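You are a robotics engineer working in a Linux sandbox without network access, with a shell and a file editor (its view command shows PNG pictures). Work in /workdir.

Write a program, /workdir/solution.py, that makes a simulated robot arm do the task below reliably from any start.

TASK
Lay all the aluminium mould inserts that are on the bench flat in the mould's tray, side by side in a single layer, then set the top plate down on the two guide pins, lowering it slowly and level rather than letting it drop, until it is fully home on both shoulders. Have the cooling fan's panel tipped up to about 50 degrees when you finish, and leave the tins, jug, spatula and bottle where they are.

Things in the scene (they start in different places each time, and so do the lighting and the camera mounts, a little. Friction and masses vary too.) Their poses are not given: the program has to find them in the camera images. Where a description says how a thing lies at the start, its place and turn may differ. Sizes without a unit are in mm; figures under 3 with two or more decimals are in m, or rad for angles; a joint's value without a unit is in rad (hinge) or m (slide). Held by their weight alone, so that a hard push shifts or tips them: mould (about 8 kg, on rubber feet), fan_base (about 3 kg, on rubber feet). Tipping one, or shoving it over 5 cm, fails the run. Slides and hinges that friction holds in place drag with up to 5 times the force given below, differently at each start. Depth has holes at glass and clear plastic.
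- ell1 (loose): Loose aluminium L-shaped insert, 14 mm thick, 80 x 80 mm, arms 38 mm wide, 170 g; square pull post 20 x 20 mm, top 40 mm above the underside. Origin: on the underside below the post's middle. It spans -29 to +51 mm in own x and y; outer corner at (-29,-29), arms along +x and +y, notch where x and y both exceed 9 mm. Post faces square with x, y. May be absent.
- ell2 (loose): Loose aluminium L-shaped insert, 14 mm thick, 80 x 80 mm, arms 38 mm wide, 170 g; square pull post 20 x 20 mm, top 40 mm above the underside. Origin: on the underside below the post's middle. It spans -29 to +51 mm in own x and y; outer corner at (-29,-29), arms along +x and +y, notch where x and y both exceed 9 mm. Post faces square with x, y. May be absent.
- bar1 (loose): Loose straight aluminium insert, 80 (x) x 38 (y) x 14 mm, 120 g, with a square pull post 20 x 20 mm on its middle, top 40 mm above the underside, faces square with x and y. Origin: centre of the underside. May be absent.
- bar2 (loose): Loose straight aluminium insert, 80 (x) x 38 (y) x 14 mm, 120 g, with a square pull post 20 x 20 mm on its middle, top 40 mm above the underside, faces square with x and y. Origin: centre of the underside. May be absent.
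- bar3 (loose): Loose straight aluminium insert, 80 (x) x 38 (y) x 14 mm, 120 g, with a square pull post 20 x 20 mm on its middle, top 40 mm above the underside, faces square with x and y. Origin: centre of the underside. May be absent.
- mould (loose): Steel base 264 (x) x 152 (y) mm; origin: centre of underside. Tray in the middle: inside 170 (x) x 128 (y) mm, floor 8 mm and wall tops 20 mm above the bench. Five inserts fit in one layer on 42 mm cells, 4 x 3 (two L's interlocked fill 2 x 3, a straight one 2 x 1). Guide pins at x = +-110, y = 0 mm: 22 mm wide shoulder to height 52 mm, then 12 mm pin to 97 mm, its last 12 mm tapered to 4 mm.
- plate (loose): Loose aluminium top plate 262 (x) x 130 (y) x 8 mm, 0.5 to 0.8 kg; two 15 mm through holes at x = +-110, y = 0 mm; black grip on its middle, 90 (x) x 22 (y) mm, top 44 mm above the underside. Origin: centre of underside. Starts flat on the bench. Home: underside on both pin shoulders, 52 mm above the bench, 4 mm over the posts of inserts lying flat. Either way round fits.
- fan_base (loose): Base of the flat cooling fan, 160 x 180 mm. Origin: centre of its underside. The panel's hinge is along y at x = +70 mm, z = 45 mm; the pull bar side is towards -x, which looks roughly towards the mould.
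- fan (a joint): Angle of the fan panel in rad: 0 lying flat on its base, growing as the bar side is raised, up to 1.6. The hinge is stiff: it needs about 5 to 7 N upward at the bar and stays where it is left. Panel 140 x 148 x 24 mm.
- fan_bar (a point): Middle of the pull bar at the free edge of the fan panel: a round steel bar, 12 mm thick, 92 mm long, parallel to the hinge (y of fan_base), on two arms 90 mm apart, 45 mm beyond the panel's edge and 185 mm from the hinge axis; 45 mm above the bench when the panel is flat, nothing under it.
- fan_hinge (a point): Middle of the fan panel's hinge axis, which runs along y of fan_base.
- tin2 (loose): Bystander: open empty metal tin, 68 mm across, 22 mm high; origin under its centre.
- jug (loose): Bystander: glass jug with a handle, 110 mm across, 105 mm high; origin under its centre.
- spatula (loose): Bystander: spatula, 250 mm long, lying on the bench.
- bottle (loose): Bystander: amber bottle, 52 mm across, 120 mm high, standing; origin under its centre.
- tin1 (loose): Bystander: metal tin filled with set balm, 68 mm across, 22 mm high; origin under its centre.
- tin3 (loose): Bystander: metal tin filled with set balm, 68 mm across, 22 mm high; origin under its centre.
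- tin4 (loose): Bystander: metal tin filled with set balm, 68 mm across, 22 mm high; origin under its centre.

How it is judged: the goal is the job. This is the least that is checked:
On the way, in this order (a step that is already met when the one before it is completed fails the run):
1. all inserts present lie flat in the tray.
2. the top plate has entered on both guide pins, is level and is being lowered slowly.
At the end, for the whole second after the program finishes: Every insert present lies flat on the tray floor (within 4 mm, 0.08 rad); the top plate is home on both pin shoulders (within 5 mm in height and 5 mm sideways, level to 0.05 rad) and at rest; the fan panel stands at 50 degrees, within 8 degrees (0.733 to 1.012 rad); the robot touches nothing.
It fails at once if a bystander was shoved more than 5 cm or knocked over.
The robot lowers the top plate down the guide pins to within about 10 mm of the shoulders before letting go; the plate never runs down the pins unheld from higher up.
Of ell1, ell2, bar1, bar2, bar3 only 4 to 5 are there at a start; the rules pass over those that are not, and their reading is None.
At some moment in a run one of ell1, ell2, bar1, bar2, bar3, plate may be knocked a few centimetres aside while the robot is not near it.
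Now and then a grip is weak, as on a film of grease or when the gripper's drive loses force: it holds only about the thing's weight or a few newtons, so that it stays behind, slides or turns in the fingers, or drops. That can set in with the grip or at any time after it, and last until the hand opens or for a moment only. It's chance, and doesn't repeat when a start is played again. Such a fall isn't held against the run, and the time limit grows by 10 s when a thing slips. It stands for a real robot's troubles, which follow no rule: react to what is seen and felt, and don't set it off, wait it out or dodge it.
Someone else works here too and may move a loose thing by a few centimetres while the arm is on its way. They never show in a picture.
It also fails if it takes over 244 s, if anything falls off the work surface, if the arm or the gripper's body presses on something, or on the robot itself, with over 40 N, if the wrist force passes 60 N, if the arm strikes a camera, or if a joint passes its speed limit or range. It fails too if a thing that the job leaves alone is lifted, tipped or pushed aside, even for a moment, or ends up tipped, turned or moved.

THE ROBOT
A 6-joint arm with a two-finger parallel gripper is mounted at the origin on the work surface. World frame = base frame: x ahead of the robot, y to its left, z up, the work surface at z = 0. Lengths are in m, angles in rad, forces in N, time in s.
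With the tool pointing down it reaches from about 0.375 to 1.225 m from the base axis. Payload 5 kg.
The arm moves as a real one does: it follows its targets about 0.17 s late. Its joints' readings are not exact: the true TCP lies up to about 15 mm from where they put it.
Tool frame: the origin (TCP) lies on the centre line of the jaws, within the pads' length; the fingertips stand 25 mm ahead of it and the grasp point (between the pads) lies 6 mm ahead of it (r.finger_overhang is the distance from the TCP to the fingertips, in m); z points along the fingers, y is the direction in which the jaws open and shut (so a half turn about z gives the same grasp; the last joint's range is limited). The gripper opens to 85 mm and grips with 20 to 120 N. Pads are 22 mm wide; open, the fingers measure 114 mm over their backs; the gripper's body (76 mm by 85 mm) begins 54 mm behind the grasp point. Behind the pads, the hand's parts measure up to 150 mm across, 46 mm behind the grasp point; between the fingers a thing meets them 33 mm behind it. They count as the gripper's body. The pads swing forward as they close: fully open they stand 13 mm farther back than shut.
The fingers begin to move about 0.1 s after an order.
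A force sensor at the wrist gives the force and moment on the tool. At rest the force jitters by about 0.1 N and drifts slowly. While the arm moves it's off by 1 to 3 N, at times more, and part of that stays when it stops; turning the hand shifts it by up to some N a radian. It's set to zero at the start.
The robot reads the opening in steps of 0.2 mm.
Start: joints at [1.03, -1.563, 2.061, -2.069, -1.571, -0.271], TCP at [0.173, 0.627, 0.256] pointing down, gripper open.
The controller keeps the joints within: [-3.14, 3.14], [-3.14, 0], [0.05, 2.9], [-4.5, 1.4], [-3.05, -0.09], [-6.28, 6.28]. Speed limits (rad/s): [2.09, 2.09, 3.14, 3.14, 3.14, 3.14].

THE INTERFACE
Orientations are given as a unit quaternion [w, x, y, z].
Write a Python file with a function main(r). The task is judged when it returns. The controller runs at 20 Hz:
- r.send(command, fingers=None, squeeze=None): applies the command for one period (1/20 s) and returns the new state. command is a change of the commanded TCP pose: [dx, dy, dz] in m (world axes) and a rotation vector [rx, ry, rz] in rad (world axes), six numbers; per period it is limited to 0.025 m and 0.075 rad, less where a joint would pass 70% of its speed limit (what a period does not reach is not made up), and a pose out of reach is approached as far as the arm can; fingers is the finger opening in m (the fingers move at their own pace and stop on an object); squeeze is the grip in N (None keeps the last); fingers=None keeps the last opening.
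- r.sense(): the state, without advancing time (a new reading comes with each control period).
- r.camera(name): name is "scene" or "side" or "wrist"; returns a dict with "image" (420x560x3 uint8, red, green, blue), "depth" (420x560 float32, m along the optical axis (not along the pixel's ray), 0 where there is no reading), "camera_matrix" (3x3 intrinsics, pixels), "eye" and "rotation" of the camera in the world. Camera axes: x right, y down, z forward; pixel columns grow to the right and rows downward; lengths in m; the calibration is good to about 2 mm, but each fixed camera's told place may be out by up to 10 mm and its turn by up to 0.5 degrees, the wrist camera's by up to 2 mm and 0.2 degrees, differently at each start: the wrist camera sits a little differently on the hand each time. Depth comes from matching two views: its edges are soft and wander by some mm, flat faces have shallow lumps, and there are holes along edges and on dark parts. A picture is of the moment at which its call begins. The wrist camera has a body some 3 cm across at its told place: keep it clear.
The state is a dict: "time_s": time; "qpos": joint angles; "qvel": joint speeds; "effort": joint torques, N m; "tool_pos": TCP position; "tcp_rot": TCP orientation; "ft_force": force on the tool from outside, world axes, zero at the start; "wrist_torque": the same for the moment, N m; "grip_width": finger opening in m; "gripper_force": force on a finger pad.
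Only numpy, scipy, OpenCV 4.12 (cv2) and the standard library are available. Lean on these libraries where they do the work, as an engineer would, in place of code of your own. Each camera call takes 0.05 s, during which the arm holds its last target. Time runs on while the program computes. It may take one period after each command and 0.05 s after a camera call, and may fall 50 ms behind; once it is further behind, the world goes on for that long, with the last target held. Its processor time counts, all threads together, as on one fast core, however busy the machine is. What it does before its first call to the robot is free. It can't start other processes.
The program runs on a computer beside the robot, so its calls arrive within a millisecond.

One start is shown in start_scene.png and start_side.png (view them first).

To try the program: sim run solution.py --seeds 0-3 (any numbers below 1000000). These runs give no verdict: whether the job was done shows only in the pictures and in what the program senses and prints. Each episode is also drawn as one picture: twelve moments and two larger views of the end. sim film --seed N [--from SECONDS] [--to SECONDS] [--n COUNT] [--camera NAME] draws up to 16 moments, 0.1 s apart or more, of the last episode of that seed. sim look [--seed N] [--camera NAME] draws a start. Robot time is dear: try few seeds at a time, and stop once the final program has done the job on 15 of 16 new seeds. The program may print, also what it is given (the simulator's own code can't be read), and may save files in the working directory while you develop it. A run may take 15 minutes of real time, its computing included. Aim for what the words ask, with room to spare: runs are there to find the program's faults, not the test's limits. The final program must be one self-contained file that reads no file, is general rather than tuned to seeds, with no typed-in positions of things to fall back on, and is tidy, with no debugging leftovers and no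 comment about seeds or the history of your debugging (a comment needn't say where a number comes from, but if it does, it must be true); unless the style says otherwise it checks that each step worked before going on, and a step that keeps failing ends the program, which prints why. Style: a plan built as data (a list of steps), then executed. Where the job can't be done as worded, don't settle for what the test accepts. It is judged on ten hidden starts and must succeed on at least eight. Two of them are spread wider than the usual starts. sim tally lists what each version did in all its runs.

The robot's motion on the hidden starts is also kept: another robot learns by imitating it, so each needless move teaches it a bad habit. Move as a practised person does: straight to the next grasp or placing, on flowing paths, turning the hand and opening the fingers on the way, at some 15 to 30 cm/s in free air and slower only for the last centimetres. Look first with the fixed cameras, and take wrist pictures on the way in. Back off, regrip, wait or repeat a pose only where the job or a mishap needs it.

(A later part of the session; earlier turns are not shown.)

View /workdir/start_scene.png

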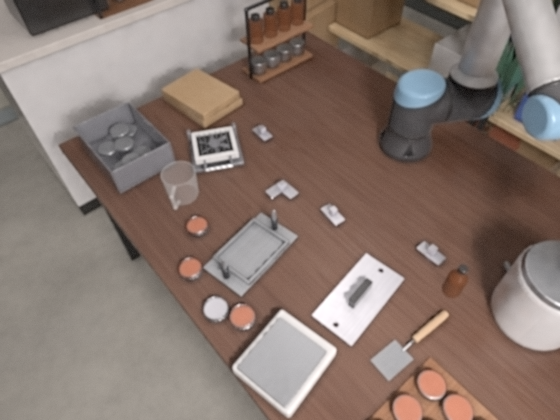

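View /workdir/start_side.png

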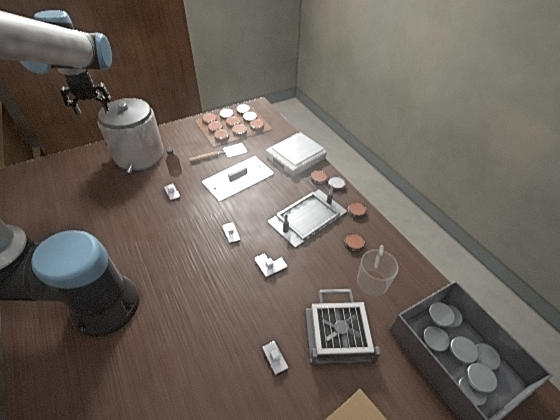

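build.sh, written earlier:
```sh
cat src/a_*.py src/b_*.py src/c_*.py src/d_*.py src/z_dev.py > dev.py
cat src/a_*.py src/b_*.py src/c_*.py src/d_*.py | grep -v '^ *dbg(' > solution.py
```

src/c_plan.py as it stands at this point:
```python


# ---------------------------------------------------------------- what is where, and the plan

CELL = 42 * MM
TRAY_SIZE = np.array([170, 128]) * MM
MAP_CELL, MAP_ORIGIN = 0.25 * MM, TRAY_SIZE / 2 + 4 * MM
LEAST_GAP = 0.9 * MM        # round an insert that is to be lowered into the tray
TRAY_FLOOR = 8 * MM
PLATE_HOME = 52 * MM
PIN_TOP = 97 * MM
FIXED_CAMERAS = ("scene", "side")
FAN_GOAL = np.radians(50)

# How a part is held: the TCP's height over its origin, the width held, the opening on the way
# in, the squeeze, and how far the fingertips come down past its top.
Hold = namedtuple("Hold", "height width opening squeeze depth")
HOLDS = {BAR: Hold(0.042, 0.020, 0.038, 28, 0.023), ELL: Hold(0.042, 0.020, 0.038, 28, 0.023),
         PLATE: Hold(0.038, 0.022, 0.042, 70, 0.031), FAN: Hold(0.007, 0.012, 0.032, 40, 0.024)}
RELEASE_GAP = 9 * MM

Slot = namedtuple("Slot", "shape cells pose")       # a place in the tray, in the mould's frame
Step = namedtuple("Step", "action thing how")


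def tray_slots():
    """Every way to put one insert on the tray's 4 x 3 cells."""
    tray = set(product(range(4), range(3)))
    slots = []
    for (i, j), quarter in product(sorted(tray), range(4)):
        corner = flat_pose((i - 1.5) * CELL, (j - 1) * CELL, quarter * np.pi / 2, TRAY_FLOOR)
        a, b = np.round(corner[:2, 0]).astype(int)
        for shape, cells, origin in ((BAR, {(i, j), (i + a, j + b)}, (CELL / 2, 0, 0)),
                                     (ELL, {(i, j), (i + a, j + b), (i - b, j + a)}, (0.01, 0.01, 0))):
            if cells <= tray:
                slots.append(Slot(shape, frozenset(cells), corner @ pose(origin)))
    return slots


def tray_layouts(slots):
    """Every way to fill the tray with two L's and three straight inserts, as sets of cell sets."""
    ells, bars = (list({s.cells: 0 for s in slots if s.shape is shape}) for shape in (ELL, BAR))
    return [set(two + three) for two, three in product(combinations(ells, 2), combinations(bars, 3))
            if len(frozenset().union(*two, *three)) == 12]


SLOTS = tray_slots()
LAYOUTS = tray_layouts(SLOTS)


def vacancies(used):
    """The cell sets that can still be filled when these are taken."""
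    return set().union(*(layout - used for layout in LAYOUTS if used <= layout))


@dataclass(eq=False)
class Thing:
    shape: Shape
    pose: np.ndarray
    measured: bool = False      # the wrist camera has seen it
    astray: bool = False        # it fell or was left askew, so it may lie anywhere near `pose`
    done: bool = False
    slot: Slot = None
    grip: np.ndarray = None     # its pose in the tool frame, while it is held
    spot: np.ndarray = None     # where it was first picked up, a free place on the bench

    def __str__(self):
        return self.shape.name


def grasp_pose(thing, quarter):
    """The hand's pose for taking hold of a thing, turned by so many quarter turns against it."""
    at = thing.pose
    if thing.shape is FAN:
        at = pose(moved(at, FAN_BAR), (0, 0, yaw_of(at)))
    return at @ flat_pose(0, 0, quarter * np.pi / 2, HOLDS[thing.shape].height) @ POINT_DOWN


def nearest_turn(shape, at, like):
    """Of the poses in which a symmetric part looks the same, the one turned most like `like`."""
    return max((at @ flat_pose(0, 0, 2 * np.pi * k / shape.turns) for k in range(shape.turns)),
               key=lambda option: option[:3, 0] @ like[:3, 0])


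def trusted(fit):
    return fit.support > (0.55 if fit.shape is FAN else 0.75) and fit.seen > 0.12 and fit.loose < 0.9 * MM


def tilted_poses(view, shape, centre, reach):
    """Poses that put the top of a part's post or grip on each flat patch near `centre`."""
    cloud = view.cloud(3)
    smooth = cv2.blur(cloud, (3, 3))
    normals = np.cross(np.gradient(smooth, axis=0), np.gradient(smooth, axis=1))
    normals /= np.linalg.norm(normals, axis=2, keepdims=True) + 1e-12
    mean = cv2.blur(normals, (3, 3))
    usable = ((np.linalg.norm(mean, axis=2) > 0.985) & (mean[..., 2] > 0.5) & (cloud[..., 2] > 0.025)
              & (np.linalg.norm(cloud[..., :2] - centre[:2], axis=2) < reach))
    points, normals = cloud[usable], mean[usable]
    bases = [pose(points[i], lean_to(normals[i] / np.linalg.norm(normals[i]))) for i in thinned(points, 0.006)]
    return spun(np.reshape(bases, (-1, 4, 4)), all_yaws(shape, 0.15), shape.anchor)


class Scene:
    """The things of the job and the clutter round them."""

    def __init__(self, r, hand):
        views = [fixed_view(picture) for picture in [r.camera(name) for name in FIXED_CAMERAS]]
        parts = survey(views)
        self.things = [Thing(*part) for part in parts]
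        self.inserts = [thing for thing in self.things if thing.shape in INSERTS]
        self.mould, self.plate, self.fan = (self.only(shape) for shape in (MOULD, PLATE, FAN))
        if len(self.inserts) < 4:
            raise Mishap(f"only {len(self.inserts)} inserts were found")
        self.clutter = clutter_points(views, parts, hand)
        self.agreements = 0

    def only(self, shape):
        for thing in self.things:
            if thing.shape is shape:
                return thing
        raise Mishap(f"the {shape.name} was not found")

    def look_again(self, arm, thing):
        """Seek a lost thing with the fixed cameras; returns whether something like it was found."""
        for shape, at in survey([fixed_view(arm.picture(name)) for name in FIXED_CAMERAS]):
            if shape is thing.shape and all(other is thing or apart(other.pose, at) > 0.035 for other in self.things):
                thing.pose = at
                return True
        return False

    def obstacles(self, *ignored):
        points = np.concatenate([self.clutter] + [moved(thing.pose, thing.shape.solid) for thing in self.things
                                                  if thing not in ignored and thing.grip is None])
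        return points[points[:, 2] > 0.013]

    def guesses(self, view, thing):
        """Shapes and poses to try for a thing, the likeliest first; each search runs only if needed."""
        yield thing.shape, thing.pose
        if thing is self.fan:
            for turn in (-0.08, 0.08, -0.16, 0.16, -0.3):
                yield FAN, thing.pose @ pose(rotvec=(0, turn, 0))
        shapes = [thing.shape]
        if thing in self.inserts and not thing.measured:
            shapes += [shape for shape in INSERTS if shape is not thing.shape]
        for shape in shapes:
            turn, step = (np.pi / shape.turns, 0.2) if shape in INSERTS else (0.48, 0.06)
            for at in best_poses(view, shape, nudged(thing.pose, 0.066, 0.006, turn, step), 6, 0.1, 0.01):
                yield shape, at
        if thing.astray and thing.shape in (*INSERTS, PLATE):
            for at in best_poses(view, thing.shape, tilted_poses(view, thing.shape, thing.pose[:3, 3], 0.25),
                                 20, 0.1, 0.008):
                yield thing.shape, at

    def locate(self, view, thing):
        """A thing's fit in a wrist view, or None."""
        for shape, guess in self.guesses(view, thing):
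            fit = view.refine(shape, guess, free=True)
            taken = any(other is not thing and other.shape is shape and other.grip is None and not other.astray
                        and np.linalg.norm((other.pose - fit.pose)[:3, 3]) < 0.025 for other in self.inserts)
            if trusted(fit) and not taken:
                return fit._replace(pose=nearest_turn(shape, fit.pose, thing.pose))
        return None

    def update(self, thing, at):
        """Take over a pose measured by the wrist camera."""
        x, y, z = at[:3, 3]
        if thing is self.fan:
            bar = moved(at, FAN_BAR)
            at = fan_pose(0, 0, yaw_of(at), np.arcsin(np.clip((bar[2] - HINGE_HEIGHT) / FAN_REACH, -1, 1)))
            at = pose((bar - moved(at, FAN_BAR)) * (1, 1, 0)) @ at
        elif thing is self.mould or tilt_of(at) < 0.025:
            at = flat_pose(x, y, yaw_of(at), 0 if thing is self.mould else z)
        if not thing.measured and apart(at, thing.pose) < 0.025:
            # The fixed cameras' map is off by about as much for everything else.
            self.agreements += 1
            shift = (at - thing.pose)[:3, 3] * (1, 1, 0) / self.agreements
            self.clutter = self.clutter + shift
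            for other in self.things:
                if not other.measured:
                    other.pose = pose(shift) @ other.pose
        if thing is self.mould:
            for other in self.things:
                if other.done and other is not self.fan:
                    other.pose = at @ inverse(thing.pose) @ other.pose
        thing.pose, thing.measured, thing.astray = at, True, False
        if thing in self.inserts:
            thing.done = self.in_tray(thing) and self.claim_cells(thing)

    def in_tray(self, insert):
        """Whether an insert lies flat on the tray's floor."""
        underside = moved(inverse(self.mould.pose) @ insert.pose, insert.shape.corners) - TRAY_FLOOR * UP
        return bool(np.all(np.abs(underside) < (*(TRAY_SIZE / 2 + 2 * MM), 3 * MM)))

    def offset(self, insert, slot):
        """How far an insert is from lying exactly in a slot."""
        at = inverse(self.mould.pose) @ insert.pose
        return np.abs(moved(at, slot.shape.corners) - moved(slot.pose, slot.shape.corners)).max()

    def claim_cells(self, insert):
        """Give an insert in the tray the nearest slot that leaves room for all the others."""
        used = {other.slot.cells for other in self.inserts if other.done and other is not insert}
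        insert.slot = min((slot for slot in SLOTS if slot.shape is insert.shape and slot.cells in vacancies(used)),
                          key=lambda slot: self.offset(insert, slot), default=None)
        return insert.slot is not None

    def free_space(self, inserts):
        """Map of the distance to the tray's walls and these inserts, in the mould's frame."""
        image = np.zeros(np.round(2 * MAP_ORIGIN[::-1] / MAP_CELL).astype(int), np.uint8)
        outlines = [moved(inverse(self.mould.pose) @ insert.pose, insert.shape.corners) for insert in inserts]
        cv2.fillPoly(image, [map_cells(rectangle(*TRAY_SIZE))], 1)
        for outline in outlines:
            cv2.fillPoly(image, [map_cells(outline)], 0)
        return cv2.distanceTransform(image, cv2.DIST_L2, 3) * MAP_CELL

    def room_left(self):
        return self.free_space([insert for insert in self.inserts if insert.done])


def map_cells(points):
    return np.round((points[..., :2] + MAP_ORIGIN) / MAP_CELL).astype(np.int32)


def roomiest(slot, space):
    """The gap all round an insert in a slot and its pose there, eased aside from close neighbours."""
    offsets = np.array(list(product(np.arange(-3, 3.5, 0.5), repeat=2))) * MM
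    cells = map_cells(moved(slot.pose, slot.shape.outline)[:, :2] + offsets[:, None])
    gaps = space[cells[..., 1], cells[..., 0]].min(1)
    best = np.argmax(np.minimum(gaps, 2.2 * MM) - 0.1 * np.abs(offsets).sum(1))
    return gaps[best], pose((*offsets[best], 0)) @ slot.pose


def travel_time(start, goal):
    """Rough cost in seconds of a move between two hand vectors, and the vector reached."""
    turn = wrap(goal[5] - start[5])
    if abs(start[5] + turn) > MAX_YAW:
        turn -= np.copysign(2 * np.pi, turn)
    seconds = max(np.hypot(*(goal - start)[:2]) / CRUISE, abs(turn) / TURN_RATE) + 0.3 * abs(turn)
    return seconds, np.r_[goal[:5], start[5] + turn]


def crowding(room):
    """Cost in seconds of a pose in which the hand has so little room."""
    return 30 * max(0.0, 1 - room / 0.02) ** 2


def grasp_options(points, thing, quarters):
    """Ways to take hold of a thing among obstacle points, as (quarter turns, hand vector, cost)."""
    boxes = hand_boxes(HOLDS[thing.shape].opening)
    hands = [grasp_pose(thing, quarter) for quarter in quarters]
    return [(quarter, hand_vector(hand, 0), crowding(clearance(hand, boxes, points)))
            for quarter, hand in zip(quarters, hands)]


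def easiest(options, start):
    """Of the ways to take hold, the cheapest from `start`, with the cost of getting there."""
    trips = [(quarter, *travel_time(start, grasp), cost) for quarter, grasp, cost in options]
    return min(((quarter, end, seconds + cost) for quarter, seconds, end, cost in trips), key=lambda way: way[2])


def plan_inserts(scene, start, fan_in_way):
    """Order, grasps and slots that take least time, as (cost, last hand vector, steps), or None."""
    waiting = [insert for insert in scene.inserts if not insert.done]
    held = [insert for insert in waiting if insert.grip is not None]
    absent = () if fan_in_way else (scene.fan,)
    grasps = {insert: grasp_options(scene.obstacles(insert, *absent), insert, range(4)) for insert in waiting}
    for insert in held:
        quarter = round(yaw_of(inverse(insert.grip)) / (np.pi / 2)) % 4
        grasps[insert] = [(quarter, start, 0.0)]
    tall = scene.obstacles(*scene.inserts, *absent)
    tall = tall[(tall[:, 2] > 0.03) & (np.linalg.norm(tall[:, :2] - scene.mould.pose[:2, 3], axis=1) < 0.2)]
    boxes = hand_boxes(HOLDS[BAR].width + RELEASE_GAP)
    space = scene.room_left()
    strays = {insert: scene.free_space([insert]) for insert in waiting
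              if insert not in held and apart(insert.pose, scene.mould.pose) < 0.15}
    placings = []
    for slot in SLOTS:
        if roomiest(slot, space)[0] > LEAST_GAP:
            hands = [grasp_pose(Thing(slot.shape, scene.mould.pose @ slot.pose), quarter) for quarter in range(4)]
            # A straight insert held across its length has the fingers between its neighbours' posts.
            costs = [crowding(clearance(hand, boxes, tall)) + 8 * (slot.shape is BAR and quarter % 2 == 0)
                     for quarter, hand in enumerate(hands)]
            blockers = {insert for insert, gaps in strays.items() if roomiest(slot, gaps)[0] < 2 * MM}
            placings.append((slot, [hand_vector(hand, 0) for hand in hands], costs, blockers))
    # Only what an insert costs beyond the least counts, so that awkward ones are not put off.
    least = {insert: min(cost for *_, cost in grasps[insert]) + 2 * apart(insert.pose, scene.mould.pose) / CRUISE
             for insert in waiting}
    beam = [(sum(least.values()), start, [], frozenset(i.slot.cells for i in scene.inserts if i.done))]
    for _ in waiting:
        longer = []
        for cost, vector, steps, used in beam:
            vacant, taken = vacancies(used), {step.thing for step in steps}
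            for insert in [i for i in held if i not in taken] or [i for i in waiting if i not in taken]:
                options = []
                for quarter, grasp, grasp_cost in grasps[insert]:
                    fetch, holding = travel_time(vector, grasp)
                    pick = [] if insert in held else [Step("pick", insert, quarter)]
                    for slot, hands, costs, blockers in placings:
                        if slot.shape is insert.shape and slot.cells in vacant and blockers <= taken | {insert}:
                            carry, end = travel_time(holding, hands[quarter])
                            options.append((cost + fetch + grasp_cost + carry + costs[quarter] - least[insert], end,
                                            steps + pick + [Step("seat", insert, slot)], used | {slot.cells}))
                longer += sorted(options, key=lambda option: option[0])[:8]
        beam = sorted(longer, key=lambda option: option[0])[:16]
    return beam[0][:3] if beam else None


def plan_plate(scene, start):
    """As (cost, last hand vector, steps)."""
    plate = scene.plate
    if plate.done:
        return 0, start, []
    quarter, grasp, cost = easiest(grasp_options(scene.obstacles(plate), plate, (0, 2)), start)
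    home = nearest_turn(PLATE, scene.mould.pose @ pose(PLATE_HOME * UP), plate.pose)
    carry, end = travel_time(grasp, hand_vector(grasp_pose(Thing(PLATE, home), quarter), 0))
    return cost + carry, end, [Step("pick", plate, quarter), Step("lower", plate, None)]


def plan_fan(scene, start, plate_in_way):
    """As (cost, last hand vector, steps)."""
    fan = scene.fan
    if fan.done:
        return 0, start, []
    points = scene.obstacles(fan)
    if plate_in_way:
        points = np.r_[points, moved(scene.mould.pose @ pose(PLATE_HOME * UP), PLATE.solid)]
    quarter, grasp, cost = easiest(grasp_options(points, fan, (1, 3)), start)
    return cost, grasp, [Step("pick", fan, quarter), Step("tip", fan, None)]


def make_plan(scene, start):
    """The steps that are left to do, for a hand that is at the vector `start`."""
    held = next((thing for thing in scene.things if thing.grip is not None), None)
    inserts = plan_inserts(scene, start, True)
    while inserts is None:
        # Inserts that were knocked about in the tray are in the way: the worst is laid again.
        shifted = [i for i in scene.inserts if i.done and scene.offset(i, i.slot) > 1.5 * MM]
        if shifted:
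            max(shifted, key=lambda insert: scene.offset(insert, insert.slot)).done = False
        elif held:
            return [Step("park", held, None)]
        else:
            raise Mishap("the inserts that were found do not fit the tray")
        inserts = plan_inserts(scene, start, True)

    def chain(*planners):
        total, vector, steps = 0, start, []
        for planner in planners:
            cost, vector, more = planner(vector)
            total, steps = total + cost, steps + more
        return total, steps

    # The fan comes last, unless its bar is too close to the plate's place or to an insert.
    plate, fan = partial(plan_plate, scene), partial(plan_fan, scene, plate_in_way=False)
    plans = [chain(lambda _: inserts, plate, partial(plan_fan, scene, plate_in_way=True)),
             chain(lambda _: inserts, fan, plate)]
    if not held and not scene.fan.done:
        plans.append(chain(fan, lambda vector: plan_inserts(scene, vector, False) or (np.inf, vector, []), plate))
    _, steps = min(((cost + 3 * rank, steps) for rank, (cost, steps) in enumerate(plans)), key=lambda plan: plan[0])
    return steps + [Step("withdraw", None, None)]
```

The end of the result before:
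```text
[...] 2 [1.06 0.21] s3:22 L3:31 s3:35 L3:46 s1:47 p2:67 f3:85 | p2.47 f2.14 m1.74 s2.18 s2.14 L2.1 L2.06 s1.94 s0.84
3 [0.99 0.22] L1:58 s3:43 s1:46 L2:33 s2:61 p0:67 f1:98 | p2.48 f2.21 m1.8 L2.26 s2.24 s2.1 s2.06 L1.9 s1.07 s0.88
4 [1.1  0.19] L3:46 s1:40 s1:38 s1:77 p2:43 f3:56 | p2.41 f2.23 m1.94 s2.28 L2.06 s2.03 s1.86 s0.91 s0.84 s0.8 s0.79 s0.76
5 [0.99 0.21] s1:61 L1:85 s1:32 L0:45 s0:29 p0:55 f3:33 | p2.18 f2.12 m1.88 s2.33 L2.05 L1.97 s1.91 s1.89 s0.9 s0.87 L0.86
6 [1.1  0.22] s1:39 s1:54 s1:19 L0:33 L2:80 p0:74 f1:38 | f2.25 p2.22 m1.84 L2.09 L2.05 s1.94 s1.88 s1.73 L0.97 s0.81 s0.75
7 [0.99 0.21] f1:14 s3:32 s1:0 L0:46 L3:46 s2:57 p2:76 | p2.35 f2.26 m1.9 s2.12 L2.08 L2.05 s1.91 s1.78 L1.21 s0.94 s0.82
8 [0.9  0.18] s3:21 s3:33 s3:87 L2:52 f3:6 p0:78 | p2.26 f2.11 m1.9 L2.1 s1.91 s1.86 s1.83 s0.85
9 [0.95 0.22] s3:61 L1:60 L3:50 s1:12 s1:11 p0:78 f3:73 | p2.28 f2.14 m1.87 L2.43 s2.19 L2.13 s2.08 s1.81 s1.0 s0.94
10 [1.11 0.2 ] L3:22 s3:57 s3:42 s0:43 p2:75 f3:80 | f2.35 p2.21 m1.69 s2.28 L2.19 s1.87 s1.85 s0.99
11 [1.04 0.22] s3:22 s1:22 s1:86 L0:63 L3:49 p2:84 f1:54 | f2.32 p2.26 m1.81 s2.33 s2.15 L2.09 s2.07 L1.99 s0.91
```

```bash
cd /workdir; cat > ed.py <<'E'
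def sub(f,*pairs):
    s=open(f).read()
    for a,b in zip(pairs[::2],pairs[1::2]):
        assert s.count(a)==1,(f,a,s.count(a));s=s.replace(a,b)
    open(f,'w').write(s)
E
python3 - <<'E'
from ed import sub
sub('src/c_plan.py','def plan_inserts(scene, start, fan_in_way):','def plan_inserts(scene, start, panel):',
'''as (cost, last hand vector, steps), or None."""''','''as (cost, last hand vector, steps), or None.

    `panel` is the pose that the fan's panel has meanwhile.
    """''',
'''    absent = () if fan_in_way else (scene.fan,)
    grasps = {insert: grasp_options(scene.obstacles(insert, *absent), insert, range(4)) for insert in waiting}
''','''    fan = moved(panel, FAN.solid)
    grasps = {insert: grasp_options(np.r_[scene.obstacles(insert, scene.fan), fan], insert, range(4))
              for insert in waiting}
''',"tall = scene.obstacles(*scene.inserts, *absent)","tall = np.r_[scene.obstacles(*scene.inserts, scene.fan), fan]",
"    inserts = plan_inserts(scene, start, True)\n    while","    panel = scene.fan.pose\n    inserts = plan_inserts(scene, start, panel)\n    while",
"        inserts = plan_inserts(scene, start, True)","        inserts = plan_inserts(scene, start, panel)",
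"        plans.append(chain(fan, lambda vector: plan_inserts(scene, vector, False)","        raised = panel @ pose(rotvec=(0, FAN_GOAL - fan_angle(panel), 0))\n        plans.append(chain(fan, lambda vector: plan_inserts(scene, vector, raised)")
E
sh build.sh; time sim run dev.py --seeds 2-5
```

```text
seed 2: ran (48.83 s, 1.63 s of it while the program computed)
  peaks (forces smoothed over 0.04 s; joint_speed as a share of its limit): {'wrist_N': 15.03, 'joint_speed': 0.38}; upsets: ['ell1 was moved 19 mm at 5.6 s']
  printed:
    32.98 ! unconfirmed ['straight insert', 'straight insert', 'L insert']
    41.28 ! unconfirmed ['straight insert', 'L insert', 'straight insert', 'L insert']
    41.53 ! home [-0.3  0.3  0.1] 0.0
    46.63 ! fan 2.9 49.8 [0.5 0.3] force 12.3
    end 47.5 runs/22511_11062
seed 3: ran (46.75 s, 1.65 s of it while the program computed)
  peaks (forces smoothed over 0.04 s; joint_speed as a share of its limit): {'wrist_N': 15.92, 'joint_speed': 0.5}; upsets: ['ell1 was moved 25 mm at 2.5 s', 'plate knocked at 29.9 s']
  printed:
    4.9 s, seat L insert: it slipped out of the fingers
    5.29 ! find L insert None (([472.4, 534.4,   0. ]), (0.0), ([1.  , 0.97]))
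    22.07 ! unconfirmed ['straight insert']
    27.92 ! unconfirmed ['L insert', 'straight insert']
    30.5 s, pick plate: it has been moved to where this grasp has no room
    30.92 ! find plate None (([381.7, 404.3,  -0.1]), (0.0), ([0.98, 0.51]))
    39.41 ! unconfirmed ['L insert', 'straight insert']
    39.66 ! home [-0.3  0.2  0. ] 0.0
    44.46 ! fan 8.7 50.0 [1.  0.5] force 13.5
    end 45.4 runs/22492_11066
seed 4: stopped at 96.94 s: the force at the wrist passed 60 N (96.94 s, 2.99 s of it while the program computed)
  peaks (forces smoothed over 0.04 s; joint_speed as a share of its limit): {'wrist_N': 65.37, 'joint_speed': 0.46}
  printed:
    26.9 s, seat L insert: another insert has been knocked into its place
    28.3 s, seat L insert: another insert has been knocked into its place
    28.7 s, seat L insert: another insert has been knocked into its place
    59.1 s, seat straight insert: another insert has been knocked into its place
    59.5 s, park straight insert: the hand met something on its way
    59.6 s, park straight insert: the hand met something on its way
    73.2 s, seat L insert: the camera does not find it
    77.6 s, seat L insert: the camera does not find it
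    82.1 s, seat L insert: the camera does not find it
    91.5 s, seat L insert: it slipped out of the fingers
    91.92 ! find L insert None (([442., 103.,   0.]), (0.0), ([1., 1.]))
seed 5: ran (96.29 s, 3.14 s of it while the program computed)
  peaks (forces smoothed over 0.04 s; joint_speed as a share of its limit): {'wrist_N': 45.19, 'joint_speed': 0.42}; upsets: ['plate knocked at 50.3 s']
  printed:
    36.0 s, seat straight insert: another insert has been knocked into its place
    36.4 s, park straight insert: the hand met something on its way
    36.5 s, park straight insert: the hand met something on its way
    47.81 ! contact 13.4 [-7.7 -1.7 34. ]
    47.9 s, seat L insert: it is held up 14 mm above its place
    48.01 ! find mould None (([715.2,  11.5,   0.4]), (0.0), ([1.  , 0.33]))
    48.11 ! find straight insert None None
    50.72 ! find straight insert 0.17 (([680. , -34.5,   8.2]), (0.0), ([1.  , 0.89]))
    52.54 ! contact 13.3 [-4.2  0.5 37.8]
    52.6 s, seat L insert: it is held up 14 mm above its place
    52.74 ! find mould None (([715.2,  11.7,   0. ]), (0.0), ([1.  , 0.32]))
    52.84 ! find straight insert None None
    55.46 ! find straight insert 0.17 (([679.8, -34.6,   8.2]), (0.0), ([1.  , 0.89]))
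    57.28 ! contact 13.3 [-5.9 -0.1 36.9]
    57.4 s, seat L insert: it is held up 14 mm above its place
    62.78 ! find mould None None
    65.13 ! find mould 0.17 (([716.2,  10.9,   0.2]), (0.0), ([0.93, 0.68]))
    71.24 ! contact 13.3 [-5.8  0.5 36.1]
    71.3 s, seat L insert: it is held up 14 mm above its place
    71.44 ! find mould None (([715.2,  11.6,   0.2]), (0.0), ([1.  , 0.33]))
    71.54 ! find straight insert None None
    74.15 ! find straight insert 0.17 (([679.8, -34.6,   8.2]), (0.0), ([1.  , 0.89]))
    75.98 ! contact 13.3 [-6.4  0.3 38.7]
    76.1 s, seat L insert: it is held up 14 mm above its place
    76.18 ! find mould None (([715.1,  11.5,   0.3]), (0.0), ([1.  , 0.33]))
    76.28 ! find straight insert None None
    78.89 ! find straight insert 0.17 (([680. , -34.4,   8.2]), (0.0), ([1.  , 0.89]))
    80.72 ! contact 13.3 [-5.8  0.  36. ]
    80.8 s, seat L insert: it is held up 14 mm above its place
    86.22 ! find mould None None
    88.58 ! find mould 0.17 (([716.3,  10.8,   0.2]), (0.0), ([0.95, 0.68]))
    94.68 ! contact 13.4 [-5.9  1.  36.4]
    94.8 s, seat L insert: it is held up 14 mm above its place
    Stopped: the step 'seat L insert' keeps failing
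    end 94.8 runs/22561_11064
seed 2 drawn, picture: /workdir/pics/film_19_2.png
seed 3 drawn, picture: /workdir/pics/film_19_3.png
seed 4 drawn, picture: /workdir/pics/film_19_4.png
seed 5 drawn, picture: /workdir/pics/film_19_5.png
4 run

real	3m9.205s
user	0m0.035s
sys	0m0.000s
```

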